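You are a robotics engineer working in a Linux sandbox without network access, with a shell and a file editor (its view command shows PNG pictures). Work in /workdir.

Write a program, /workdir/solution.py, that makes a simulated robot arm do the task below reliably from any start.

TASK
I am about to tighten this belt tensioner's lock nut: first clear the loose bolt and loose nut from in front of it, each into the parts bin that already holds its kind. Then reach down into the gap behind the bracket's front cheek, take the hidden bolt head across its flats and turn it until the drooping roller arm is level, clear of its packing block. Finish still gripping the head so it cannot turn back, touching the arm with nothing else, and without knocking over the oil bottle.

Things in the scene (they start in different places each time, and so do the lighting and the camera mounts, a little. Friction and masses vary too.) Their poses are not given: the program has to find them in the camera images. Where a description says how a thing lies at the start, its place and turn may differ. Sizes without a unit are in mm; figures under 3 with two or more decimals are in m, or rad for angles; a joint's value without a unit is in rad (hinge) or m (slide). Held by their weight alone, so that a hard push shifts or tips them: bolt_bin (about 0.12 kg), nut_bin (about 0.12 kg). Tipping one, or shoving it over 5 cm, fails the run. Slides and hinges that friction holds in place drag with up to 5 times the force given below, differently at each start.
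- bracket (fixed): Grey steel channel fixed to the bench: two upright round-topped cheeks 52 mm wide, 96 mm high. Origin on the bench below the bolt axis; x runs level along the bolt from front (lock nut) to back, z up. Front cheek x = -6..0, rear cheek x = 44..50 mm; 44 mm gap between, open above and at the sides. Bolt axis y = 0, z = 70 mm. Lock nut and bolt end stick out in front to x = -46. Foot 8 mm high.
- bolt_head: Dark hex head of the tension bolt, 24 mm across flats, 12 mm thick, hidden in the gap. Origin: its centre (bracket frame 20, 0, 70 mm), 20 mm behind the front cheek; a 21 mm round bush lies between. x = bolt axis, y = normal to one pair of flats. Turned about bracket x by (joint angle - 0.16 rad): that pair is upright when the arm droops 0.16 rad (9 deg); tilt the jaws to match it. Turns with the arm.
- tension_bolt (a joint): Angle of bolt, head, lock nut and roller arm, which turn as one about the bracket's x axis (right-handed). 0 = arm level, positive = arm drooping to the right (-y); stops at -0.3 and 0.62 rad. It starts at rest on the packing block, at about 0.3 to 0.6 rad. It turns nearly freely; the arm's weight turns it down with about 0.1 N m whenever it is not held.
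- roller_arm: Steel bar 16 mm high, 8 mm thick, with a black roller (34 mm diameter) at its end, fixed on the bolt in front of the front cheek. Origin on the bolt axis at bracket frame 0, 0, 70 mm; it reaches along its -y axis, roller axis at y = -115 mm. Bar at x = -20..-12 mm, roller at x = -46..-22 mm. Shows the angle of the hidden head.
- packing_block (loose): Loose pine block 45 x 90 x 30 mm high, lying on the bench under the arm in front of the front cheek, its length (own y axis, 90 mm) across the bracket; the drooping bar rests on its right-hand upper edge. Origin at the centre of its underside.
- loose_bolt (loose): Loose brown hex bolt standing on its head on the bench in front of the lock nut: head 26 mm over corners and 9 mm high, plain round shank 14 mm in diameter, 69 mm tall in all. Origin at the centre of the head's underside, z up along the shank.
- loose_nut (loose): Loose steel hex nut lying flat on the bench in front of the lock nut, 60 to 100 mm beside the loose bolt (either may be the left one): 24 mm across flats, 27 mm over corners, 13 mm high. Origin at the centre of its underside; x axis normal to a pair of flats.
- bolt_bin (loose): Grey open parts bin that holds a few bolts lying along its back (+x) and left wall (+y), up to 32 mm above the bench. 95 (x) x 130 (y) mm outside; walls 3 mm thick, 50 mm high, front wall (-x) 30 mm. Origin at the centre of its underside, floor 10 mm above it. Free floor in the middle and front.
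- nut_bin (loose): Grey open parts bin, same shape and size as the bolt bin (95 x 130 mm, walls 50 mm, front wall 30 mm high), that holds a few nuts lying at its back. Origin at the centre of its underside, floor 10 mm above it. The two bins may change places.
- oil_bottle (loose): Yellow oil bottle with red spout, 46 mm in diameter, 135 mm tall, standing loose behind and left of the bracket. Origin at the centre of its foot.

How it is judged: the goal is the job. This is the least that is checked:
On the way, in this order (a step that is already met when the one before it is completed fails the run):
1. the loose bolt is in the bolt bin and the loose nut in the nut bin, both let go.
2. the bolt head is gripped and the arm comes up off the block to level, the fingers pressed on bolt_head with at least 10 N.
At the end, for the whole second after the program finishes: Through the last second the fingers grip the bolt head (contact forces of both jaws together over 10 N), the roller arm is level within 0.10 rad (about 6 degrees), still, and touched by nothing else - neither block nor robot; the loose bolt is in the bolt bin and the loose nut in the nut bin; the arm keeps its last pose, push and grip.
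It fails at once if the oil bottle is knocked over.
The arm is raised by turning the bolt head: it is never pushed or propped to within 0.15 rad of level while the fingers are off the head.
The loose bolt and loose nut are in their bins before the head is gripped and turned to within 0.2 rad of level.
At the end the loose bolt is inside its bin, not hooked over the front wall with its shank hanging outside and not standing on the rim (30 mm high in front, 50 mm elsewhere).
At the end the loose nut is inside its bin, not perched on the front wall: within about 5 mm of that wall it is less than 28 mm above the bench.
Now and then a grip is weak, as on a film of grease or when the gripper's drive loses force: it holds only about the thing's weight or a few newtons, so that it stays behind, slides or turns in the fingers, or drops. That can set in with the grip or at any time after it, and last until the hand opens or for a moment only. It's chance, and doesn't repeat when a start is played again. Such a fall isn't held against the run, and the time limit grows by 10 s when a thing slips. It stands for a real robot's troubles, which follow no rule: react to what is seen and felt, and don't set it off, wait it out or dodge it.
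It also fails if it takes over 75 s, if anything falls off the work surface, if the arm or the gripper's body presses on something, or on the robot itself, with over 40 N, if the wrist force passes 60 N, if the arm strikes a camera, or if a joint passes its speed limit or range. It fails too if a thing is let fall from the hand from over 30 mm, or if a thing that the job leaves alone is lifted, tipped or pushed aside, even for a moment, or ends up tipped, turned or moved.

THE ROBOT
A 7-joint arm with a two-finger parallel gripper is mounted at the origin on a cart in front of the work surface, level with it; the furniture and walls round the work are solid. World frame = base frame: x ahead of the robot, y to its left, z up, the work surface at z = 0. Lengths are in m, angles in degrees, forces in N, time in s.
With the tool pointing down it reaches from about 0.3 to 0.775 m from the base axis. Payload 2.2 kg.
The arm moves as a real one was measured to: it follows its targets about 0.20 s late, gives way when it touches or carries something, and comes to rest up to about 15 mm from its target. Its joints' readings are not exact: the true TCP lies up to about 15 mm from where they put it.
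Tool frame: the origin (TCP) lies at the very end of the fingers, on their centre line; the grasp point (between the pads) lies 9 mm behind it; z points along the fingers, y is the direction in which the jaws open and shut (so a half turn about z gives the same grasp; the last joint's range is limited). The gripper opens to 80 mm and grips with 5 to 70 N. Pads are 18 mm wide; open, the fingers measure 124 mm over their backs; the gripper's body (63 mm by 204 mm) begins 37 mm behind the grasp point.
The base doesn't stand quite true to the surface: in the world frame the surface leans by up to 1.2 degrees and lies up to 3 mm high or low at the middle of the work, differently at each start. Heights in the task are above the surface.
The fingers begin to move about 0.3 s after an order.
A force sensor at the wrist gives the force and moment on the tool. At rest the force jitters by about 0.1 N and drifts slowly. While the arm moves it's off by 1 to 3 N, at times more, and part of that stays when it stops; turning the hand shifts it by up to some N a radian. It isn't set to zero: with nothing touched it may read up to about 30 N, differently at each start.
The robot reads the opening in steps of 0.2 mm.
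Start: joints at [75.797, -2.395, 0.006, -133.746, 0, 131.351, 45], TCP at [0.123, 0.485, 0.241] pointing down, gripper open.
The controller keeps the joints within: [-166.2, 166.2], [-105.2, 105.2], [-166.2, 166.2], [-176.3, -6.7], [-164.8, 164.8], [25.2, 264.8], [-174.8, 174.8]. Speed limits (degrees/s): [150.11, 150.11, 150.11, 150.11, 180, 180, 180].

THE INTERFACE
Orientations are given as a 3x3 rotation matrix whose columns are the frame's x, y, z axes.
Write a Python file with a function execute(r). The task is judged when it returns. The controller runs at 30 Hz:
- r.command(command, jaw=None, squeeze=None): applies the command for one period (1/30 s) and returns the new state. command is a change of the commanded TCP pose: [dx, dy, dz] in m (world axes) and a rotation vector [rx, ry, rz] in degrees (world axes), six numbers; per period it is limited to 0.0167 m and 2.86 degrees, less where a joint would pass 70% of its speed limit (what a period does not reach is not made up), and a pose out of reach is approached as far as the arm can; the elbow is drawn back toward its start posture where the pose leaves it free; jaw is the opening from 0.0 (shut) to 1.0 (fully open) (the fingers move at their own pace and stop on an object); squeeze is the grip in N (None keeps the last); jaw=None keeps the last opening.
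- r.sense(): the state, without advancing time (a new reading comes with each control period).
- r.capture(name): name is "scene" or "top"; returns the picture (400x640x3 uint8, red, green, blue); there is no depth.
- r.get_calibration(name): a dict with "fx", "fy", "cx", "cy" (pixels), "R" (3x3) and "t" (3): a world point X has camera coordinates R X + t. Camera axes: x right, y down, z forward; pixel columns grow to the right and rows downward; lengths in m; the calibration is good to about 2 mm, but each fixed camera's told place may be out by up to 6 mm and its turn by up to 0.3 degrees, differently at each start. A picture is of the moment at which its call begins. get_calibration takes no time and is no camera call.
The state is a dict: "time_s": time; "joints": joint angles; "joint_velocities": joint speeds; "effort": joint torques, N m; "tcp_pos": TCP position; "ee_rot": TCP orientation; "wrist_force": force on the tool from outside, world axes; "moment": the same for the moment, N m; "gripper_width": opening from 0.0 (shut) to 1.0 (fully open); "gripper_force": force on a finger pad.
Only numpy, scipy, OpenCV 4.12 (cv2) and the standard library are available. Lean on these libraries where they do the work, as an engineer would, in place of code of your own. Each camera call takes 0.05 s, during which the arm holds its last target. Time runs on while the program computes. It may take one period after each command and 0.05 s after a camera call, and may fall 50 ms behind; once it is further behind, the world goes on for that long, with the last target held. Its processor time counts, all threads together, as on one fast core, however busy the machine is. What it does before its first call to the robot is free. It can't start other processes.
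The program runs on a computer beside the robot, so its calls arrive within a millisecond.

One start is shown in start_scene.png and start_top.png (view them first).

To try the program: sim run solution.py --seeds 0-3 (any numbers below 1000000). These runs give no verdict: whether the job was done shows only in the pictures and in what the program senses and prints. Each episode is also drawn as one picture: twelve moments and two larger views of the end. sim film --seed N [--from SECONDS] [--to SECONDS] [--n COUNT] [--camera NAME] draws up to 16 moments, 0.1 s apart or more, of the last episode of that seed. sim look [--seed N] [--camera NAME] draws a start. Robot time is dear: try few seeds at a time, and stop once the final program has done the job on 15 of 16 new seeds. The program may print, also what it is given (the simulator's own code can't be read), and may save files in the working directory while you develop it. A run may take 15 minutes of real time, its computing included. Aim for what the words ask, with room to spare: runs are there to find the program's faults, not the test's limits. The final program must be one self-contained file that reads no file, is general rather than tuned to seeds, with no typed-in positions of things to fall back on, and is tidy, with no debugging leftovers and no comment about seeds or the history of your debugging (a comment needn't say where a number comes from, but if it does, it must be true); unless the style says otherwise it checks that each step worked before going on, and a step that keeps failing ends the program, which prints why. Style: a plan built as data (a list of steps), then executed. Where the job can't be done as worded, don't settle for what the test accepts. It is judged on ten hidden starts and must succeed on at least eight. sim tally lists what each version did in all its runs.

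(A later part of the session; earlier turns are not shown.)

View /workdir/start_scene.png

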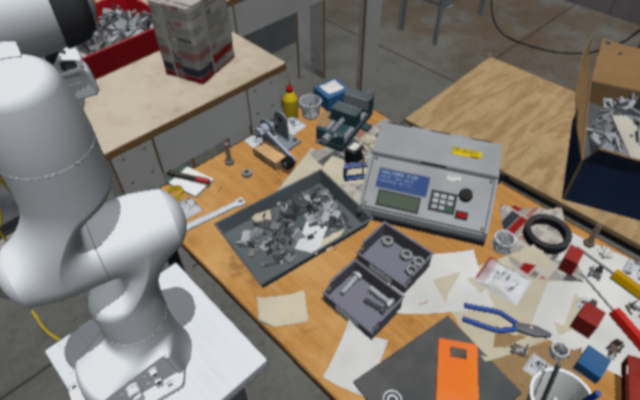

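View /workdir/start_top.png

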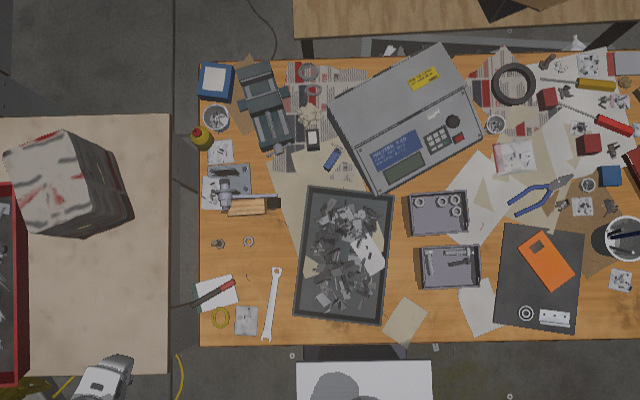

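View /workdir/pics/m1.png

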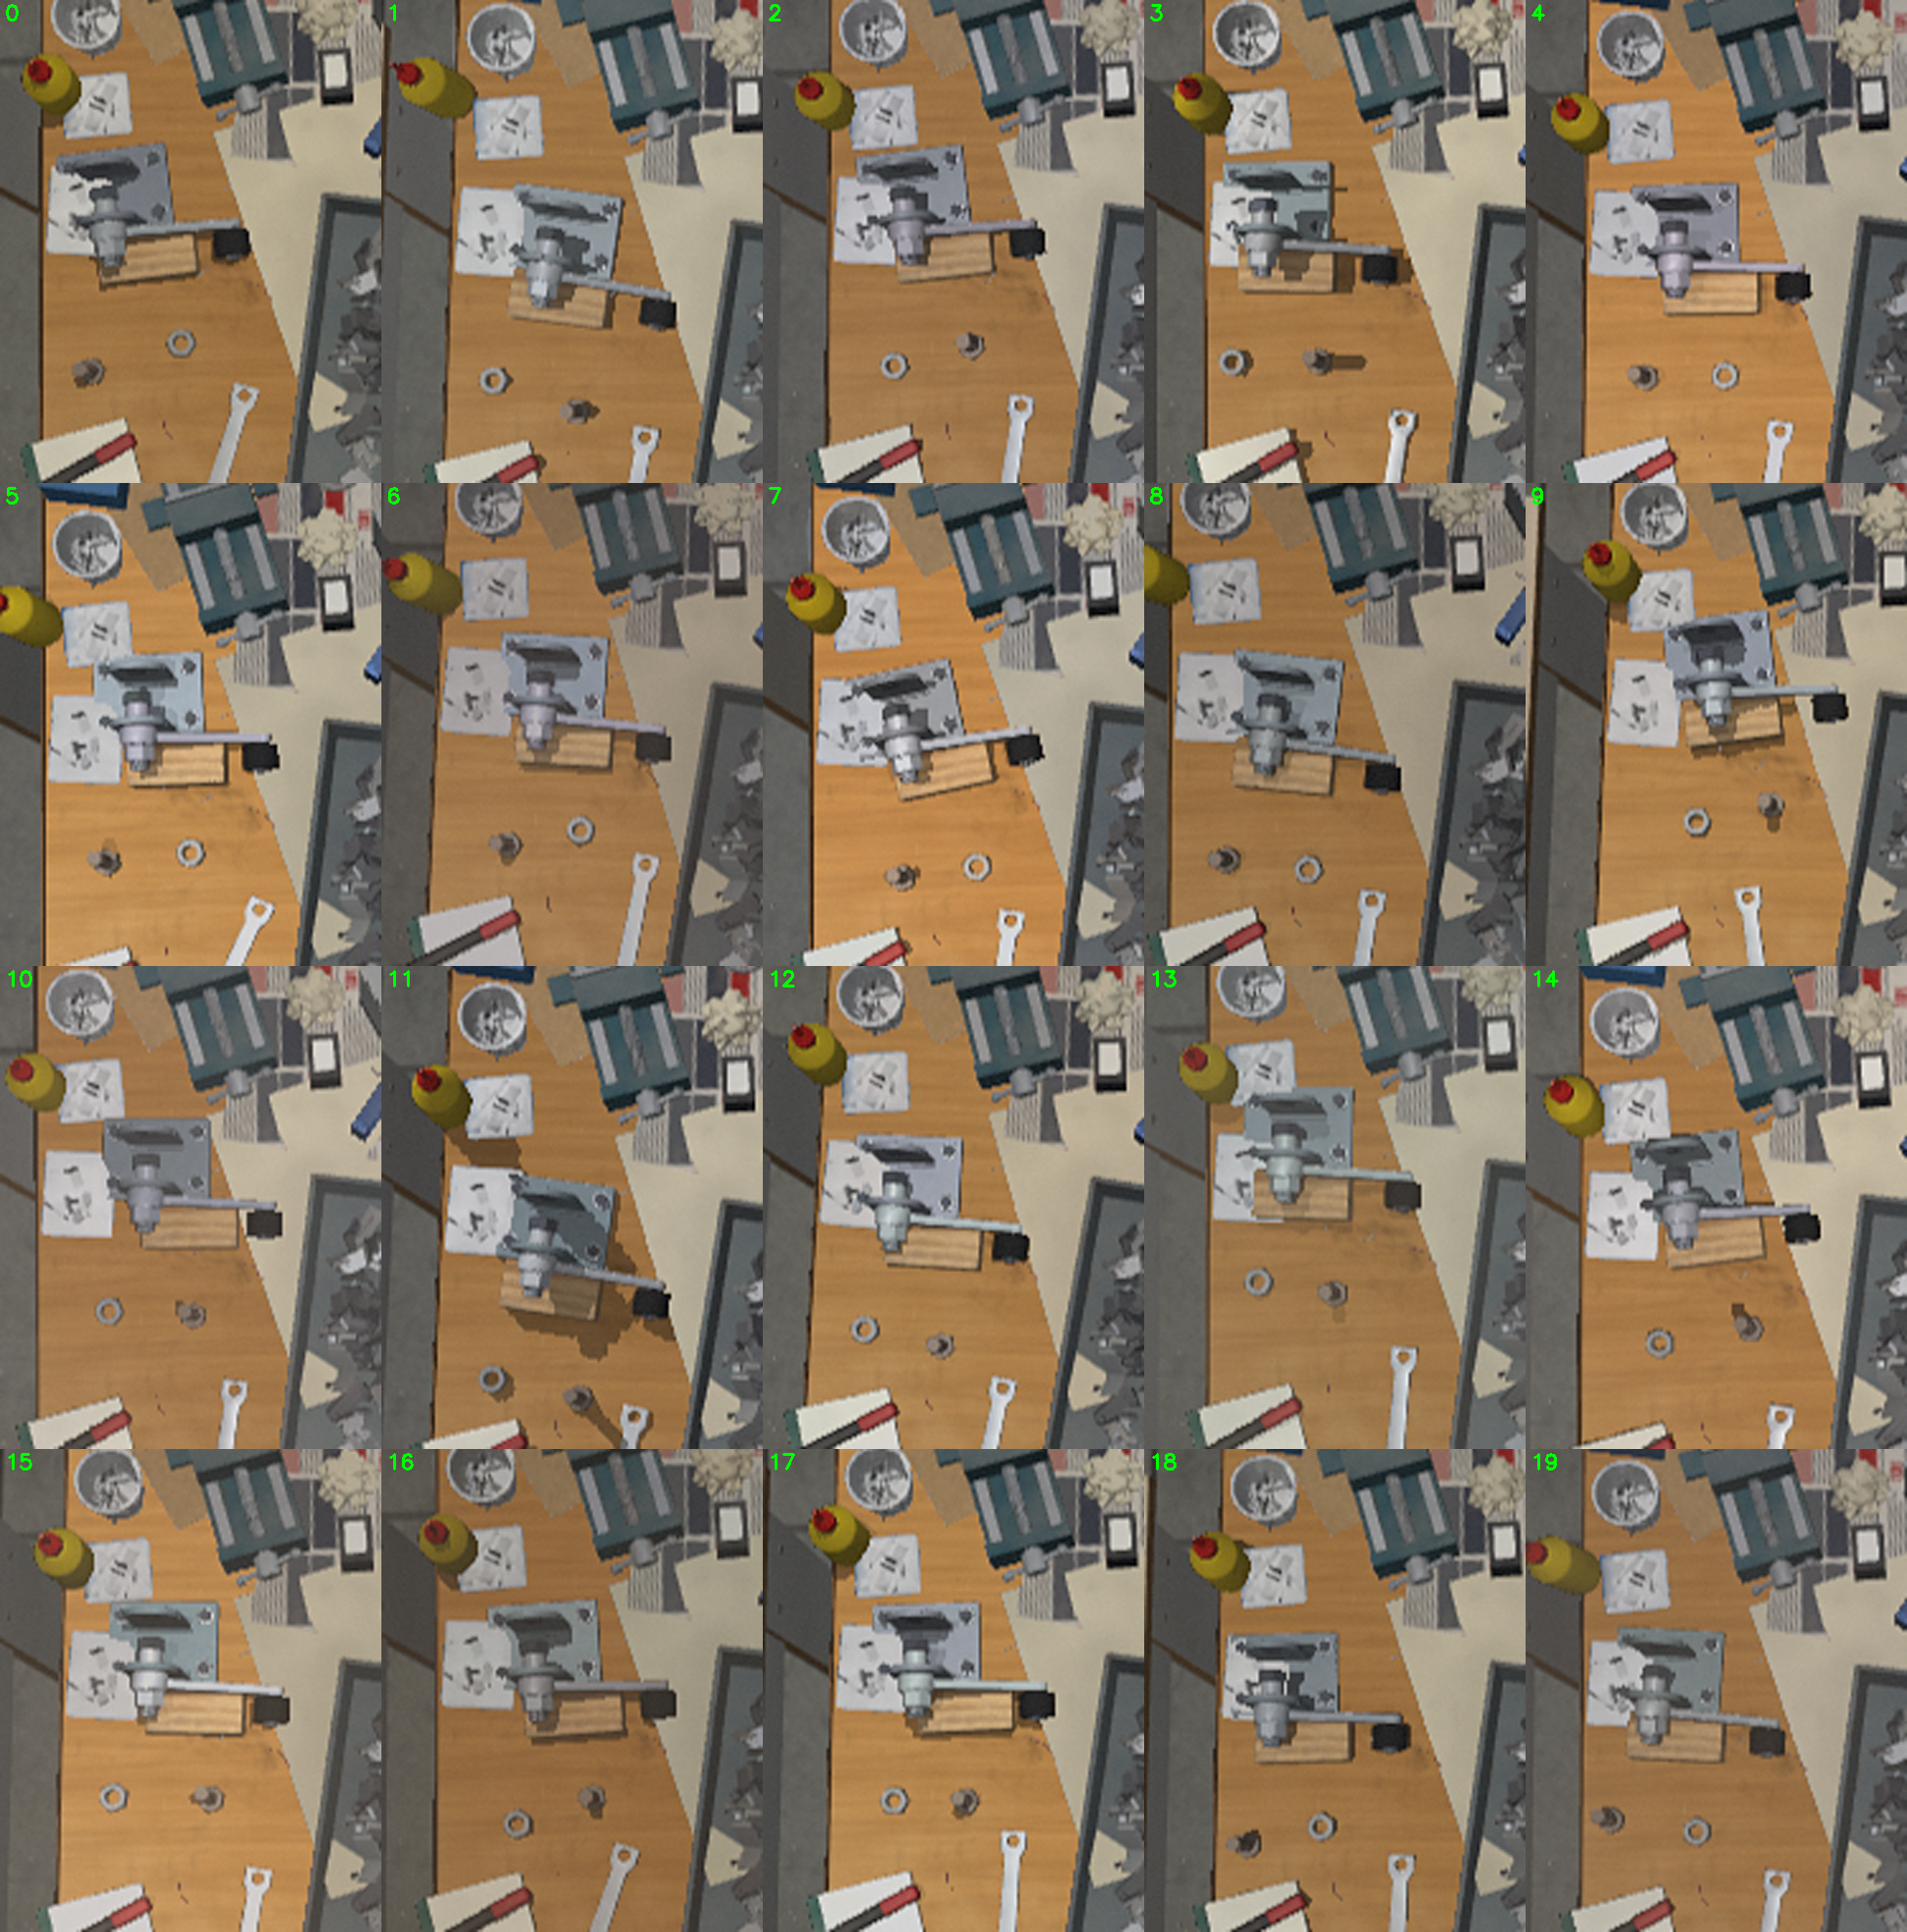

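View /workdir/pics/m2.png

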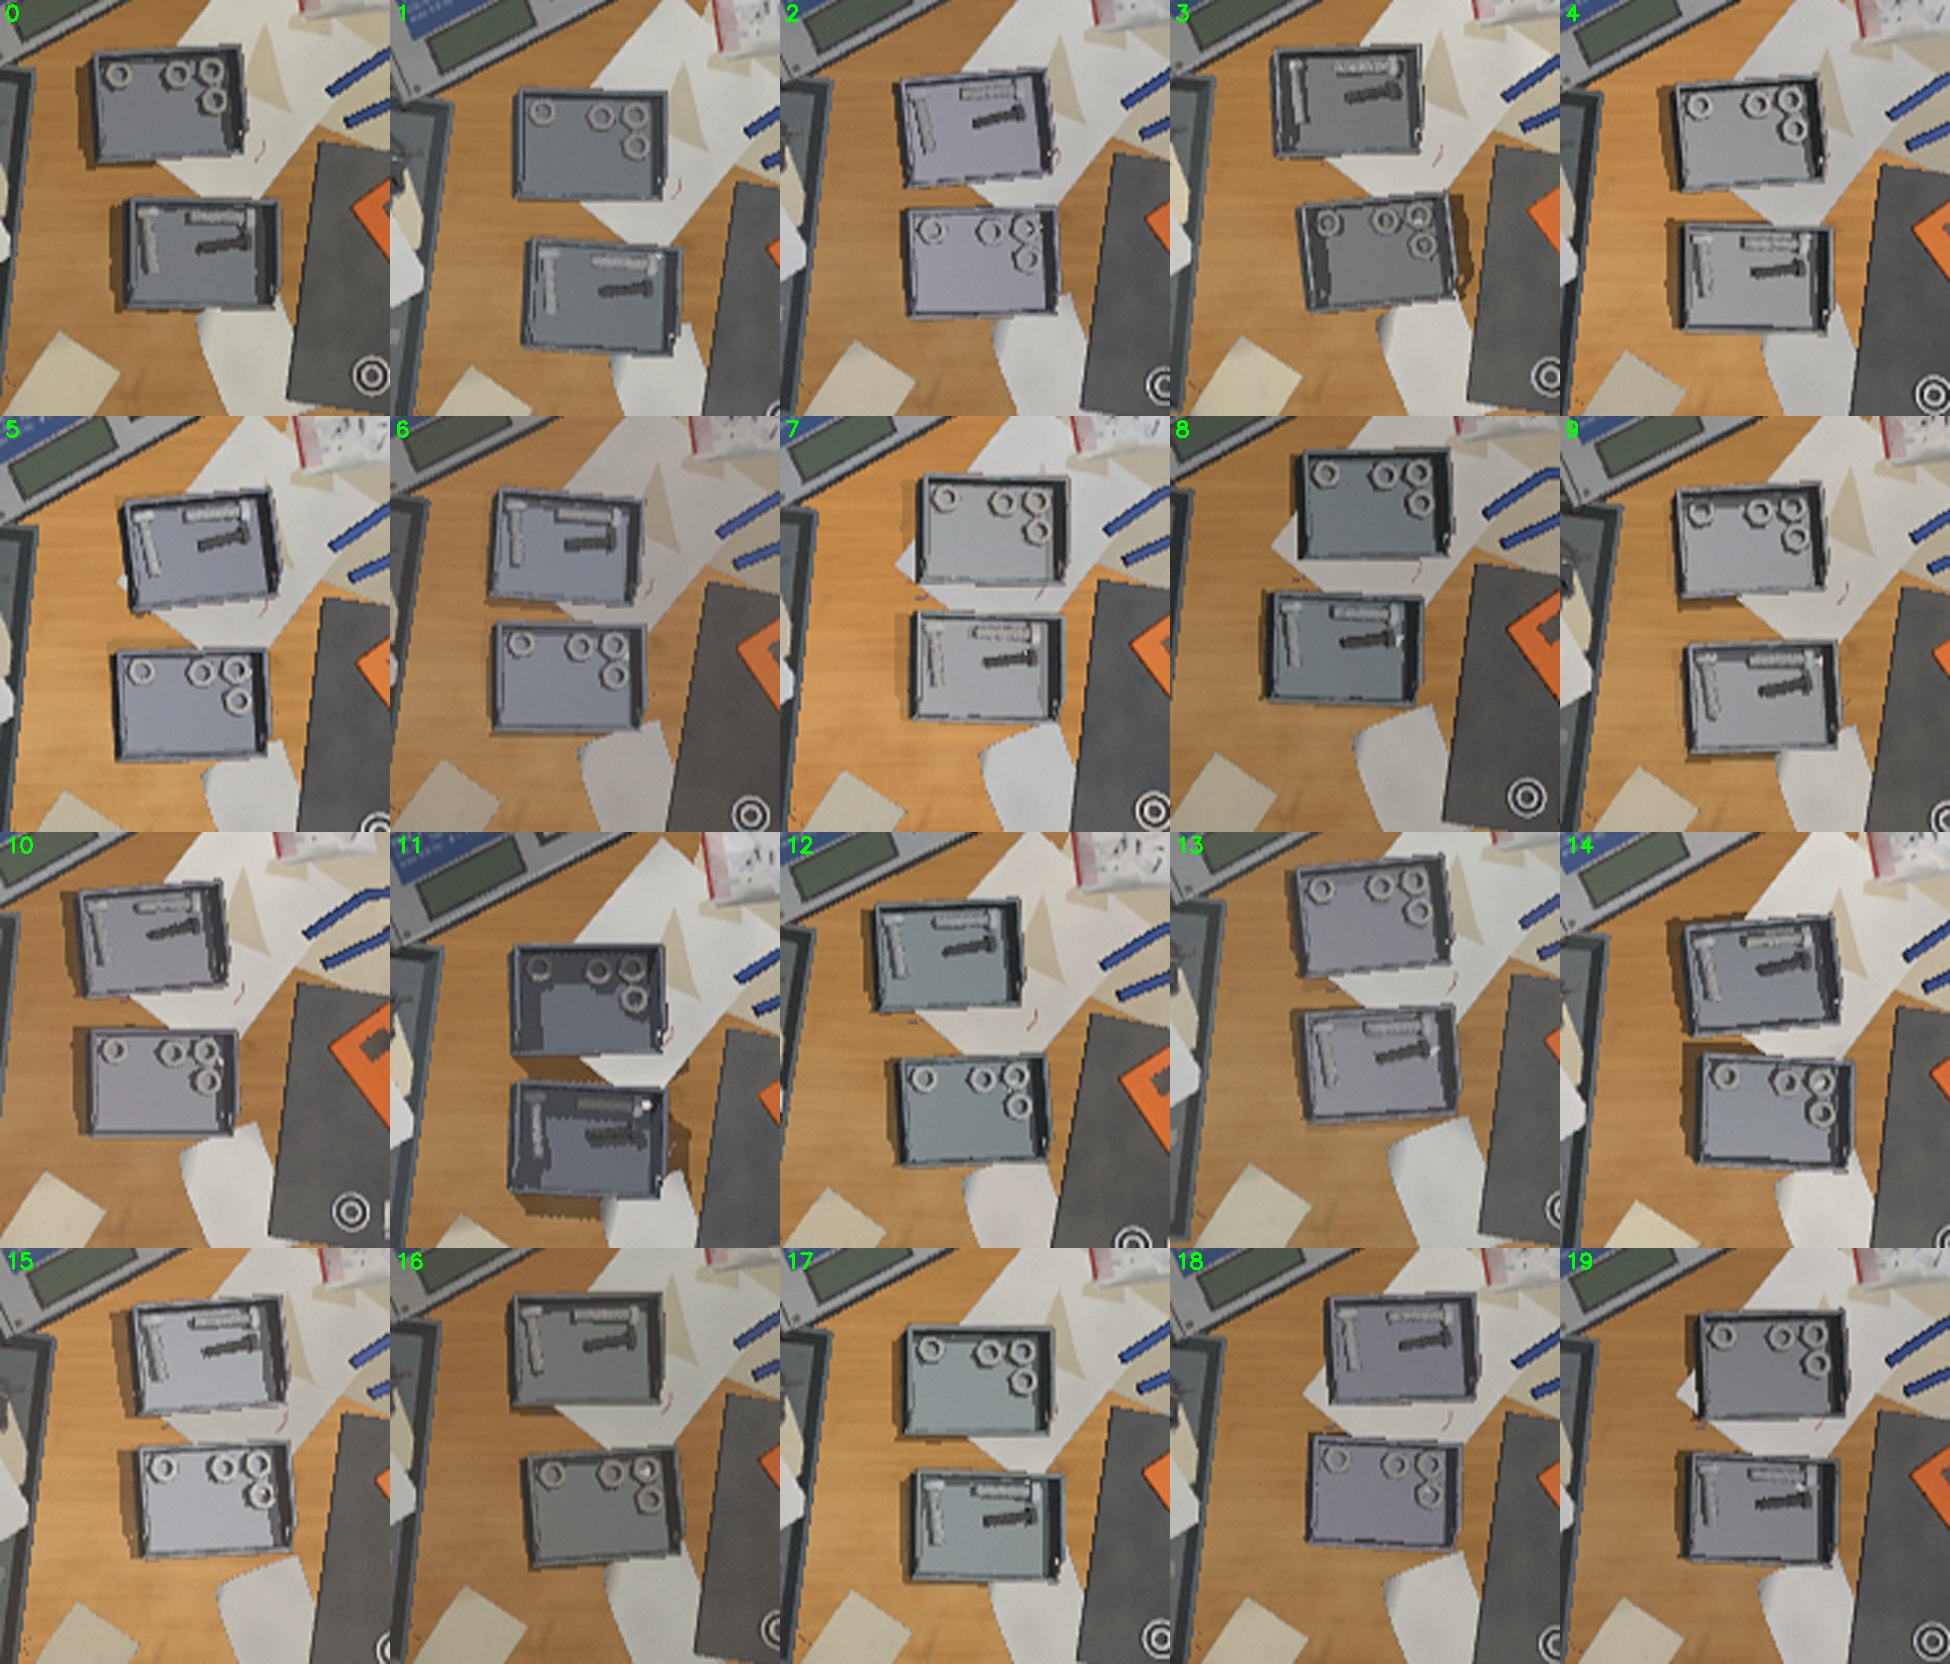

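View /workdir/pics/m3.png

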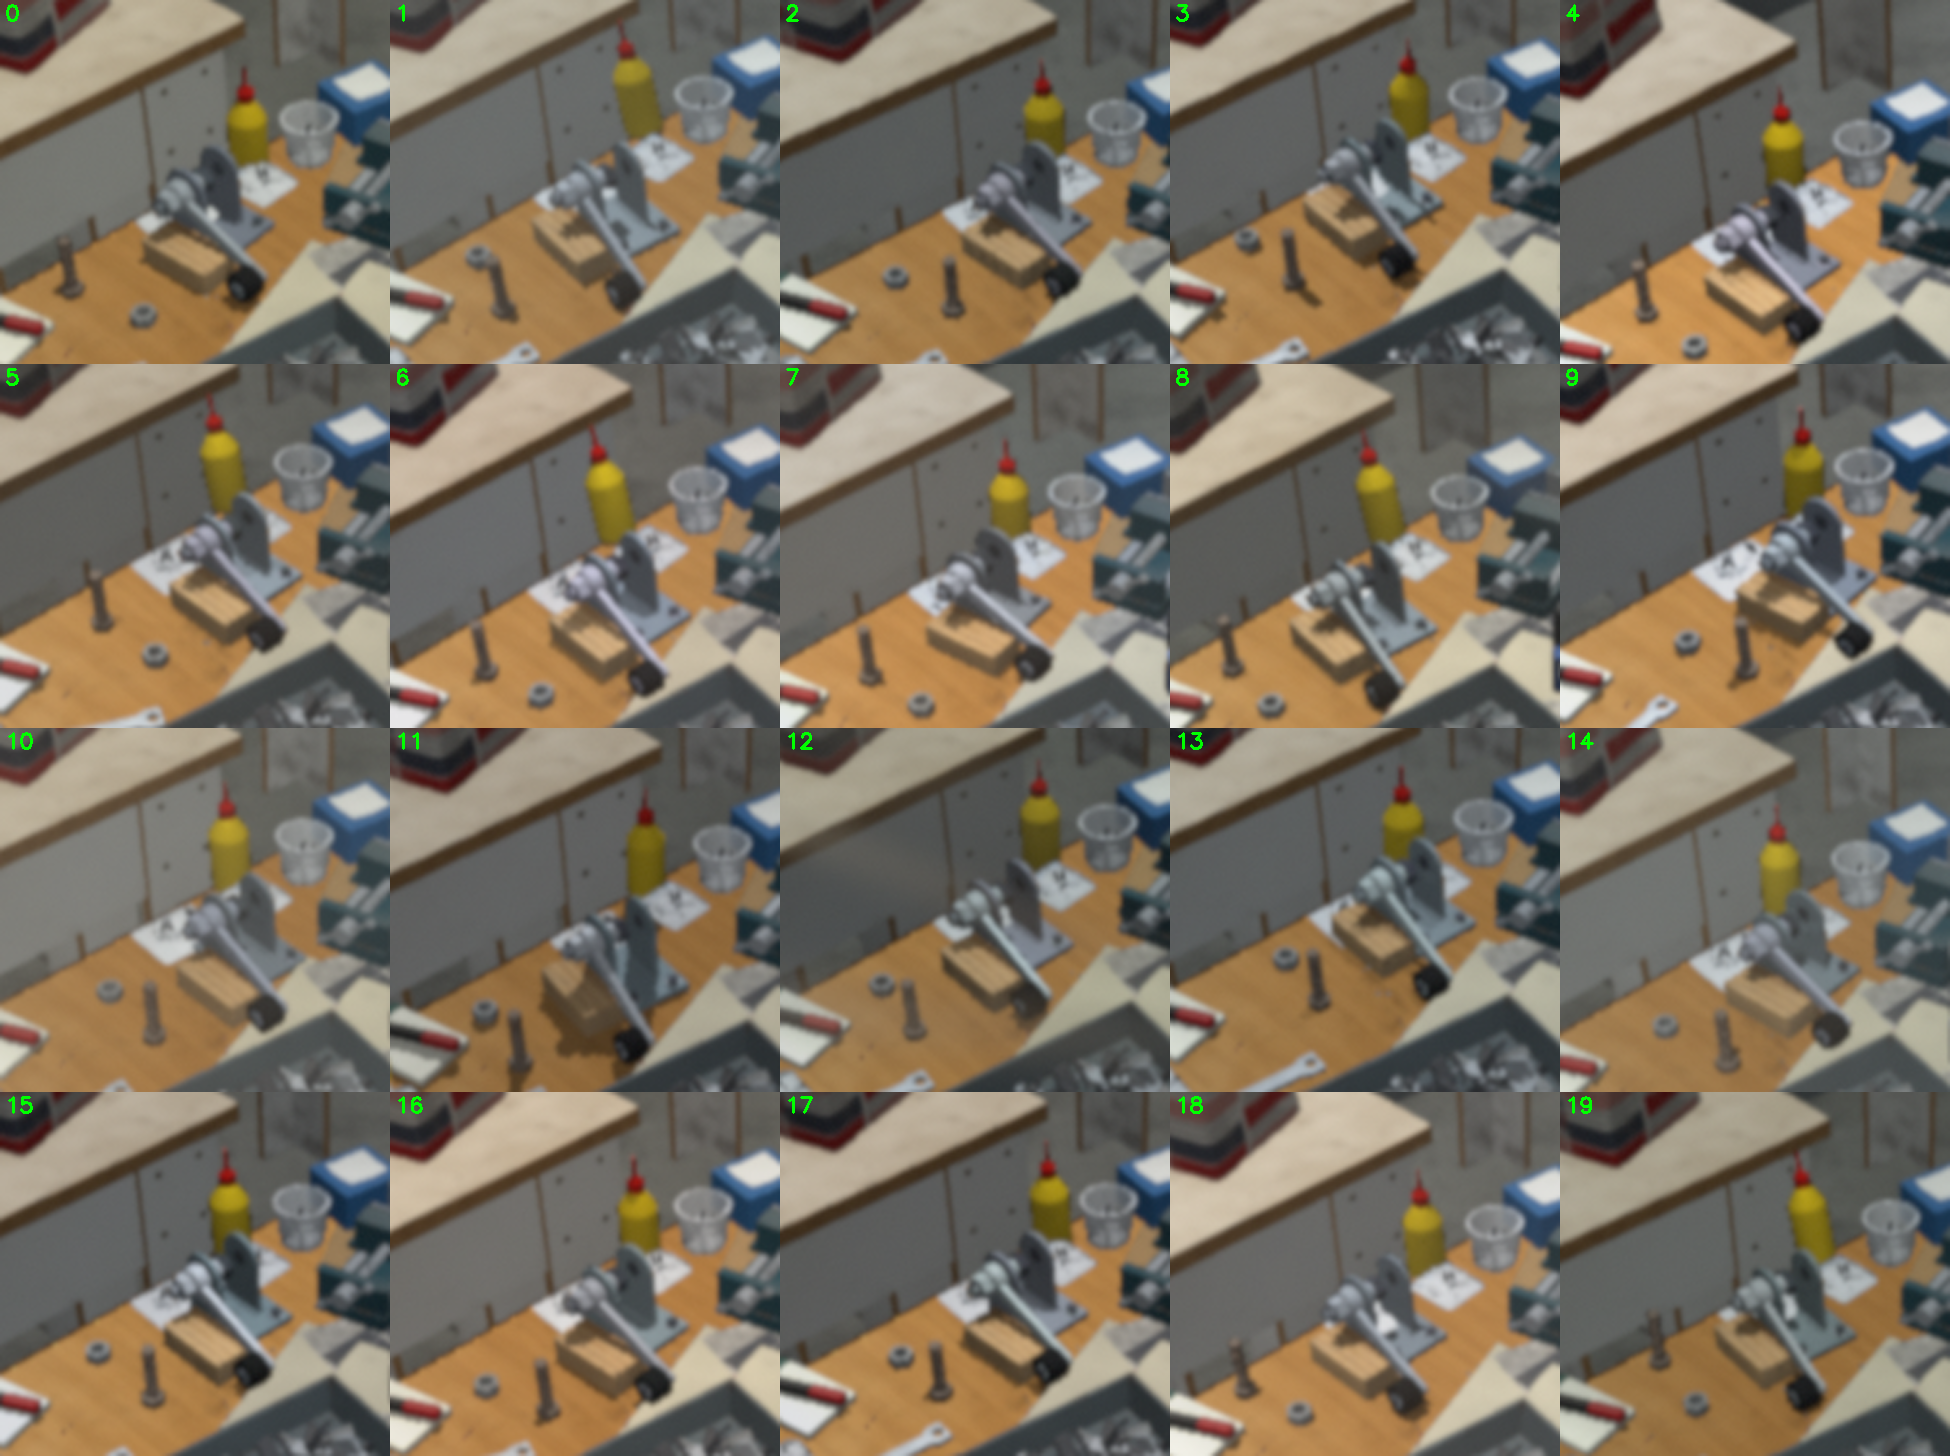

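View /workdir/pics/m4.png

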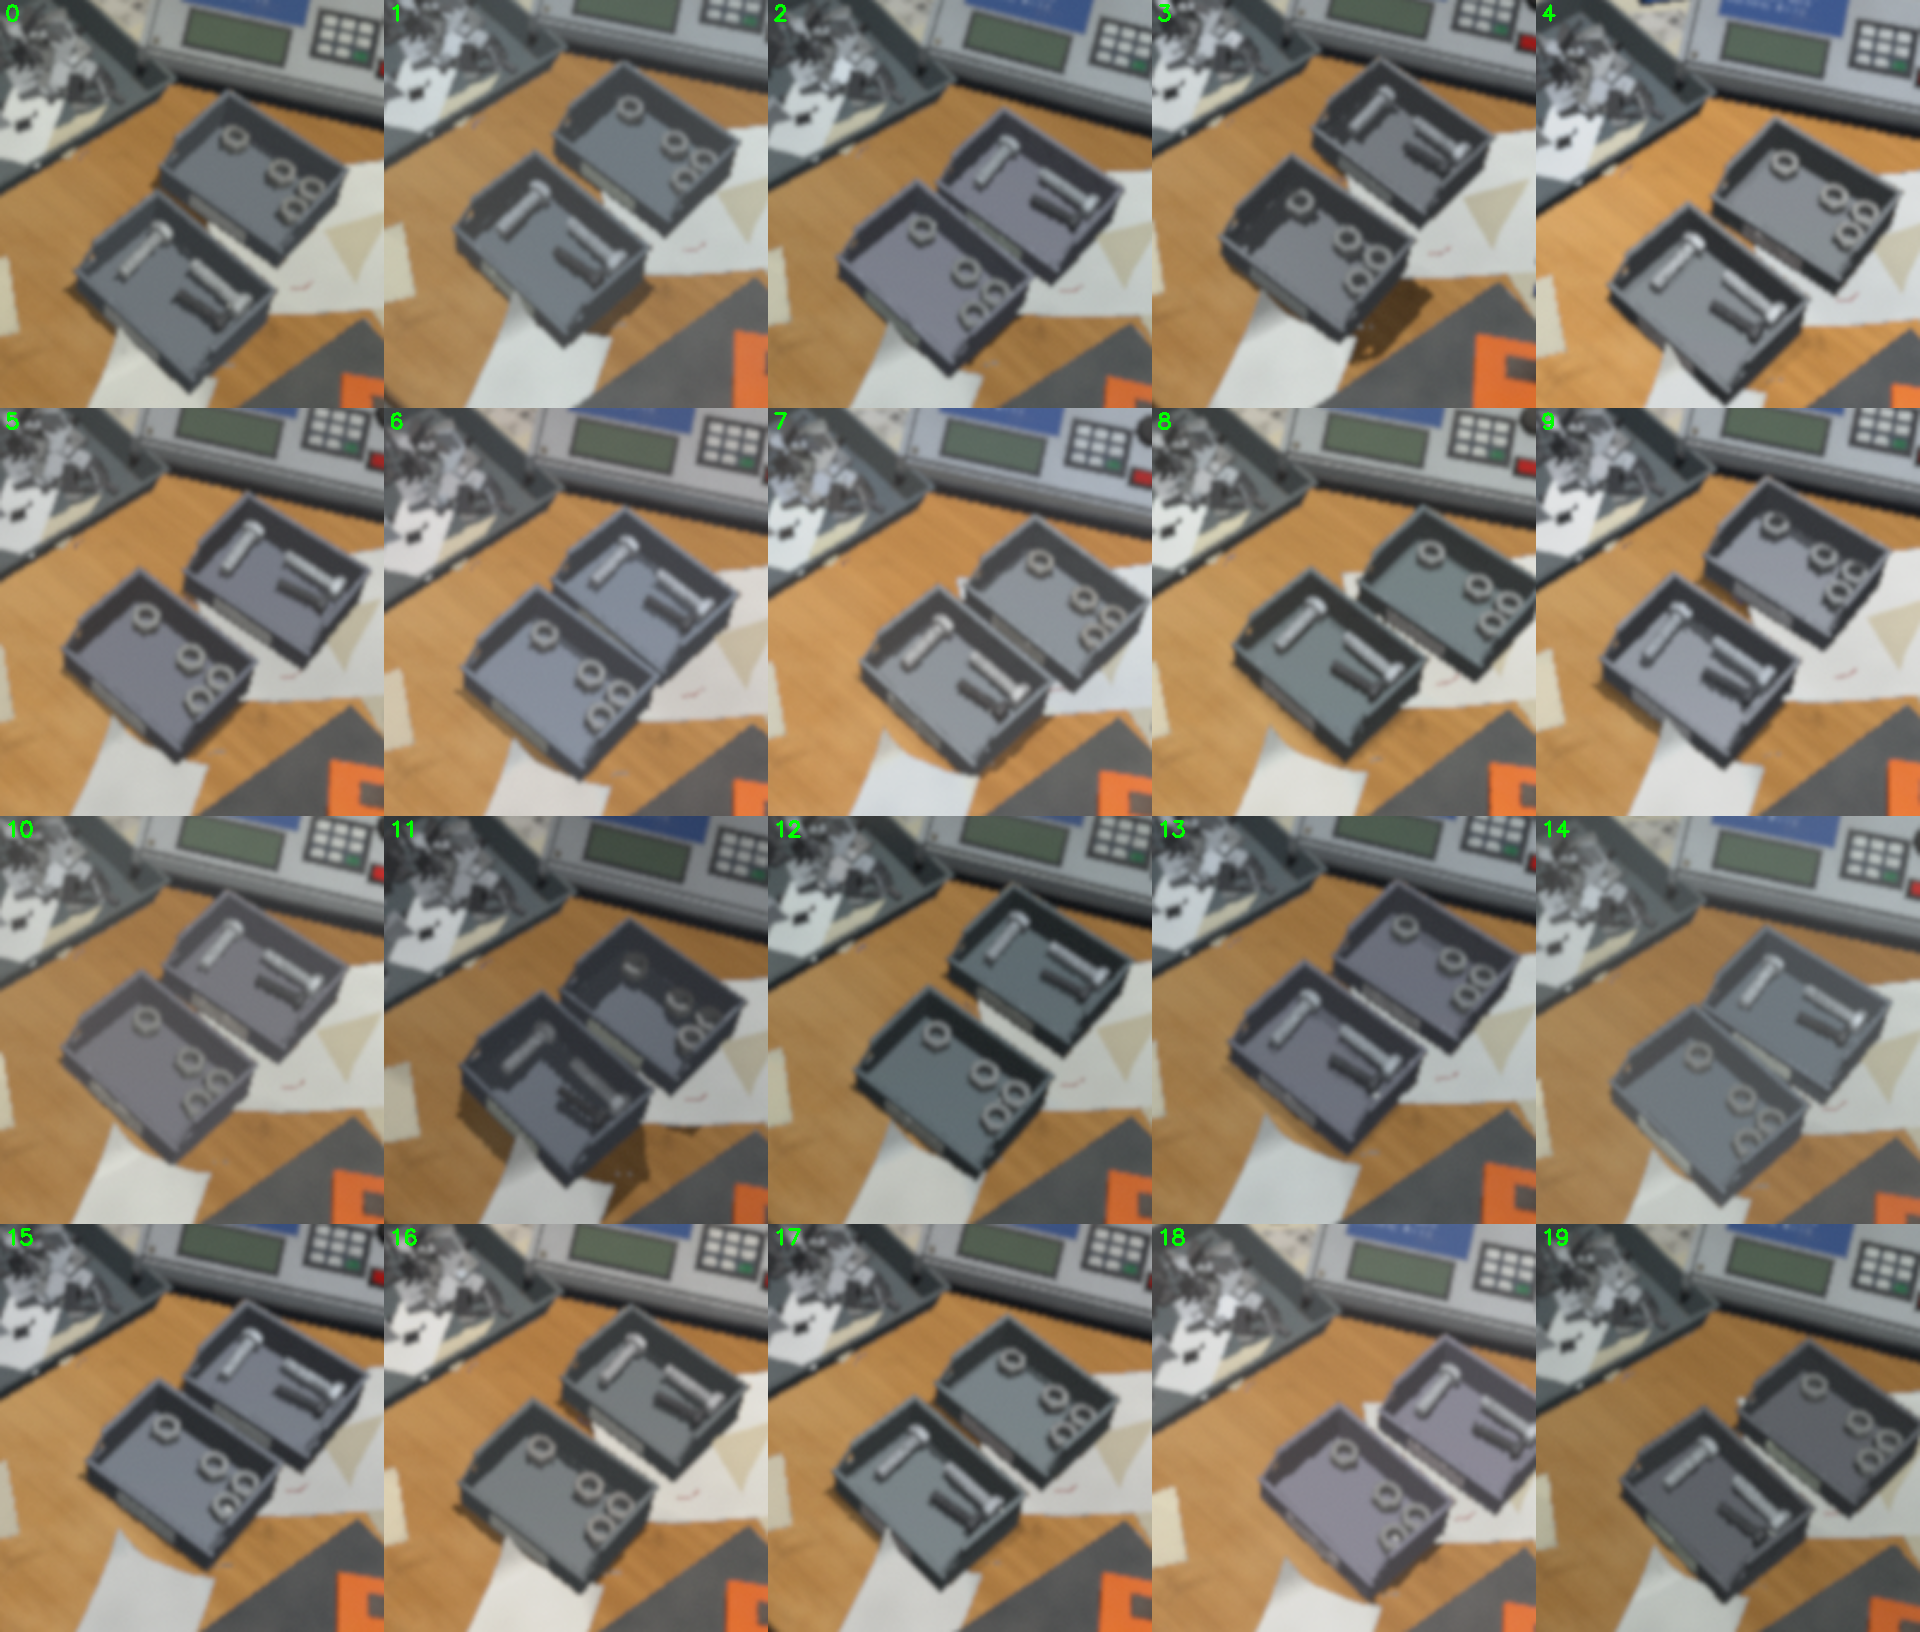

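```bash
cd /workdir; cat > geo.py <<'E'
import pickle,glob,cv2,numpy as np
D=[pickle.load(open(f,'rb')) for f in sorted(glob.glob('/workdir/data/g_*.pkl'))]
def ray(c,uv):
    d=c['R'].T@np.array([(uv[0]-c['cx'])/c['fx'],(uv[1]-c['cy'])/c['fy'],1]);return -c['R'].T@c['t'],d/np.linalg.norm(d)
def plane(c,uv,z):
    o,d=ray(c,uv);return o+d*(z-o[2])/d[2]
def tri(d,a,b):
    A=np.zeros((3,3));B=np.zeros(3)
    for n,uv in(('top',a),('scene',b)):
        o,v=ray(d[n+'_cal'],uv);P=np.eye(3)-np.outer(v,v);A+=P;B+=P@o
    return np.linalg.solve(A,B)
def proj(c,X):
    p=np.asarray(X)@c['R'].T+c['t'];return np.stack([c['fx']*p[...,0]/p[...,2]+c['cx'],c['fy']*p[...,1]/p[...,2]+c['cy']],-1)
E
python3 -c "
from geo import *
d=D[0]
cv2.imwrite('pics/a.png',np.vstack([cv2.resize(d[n][...,::-1],None,fx=2.4,fy=2.4,interpolation=cv2.INTER_CUBIC) for n in('top','scene')]))
t=[cv2.resize(D[i]['top'][150:240,185:300,::-1],None,fx=8,fy=8,interpolation=cv2.INTER_CUBIC) for i in(4,5,15,17)]
cv2.imwrite('pics/b.png',np.vstack([np.hstack(t[:2]),np.hstack(t[2:])]))
"; sim look --seed 0 --camera foo
```

View /workdir/pics/a.png

View /workdir/pics/b.png

```text
refused: cameras: scene, top
```

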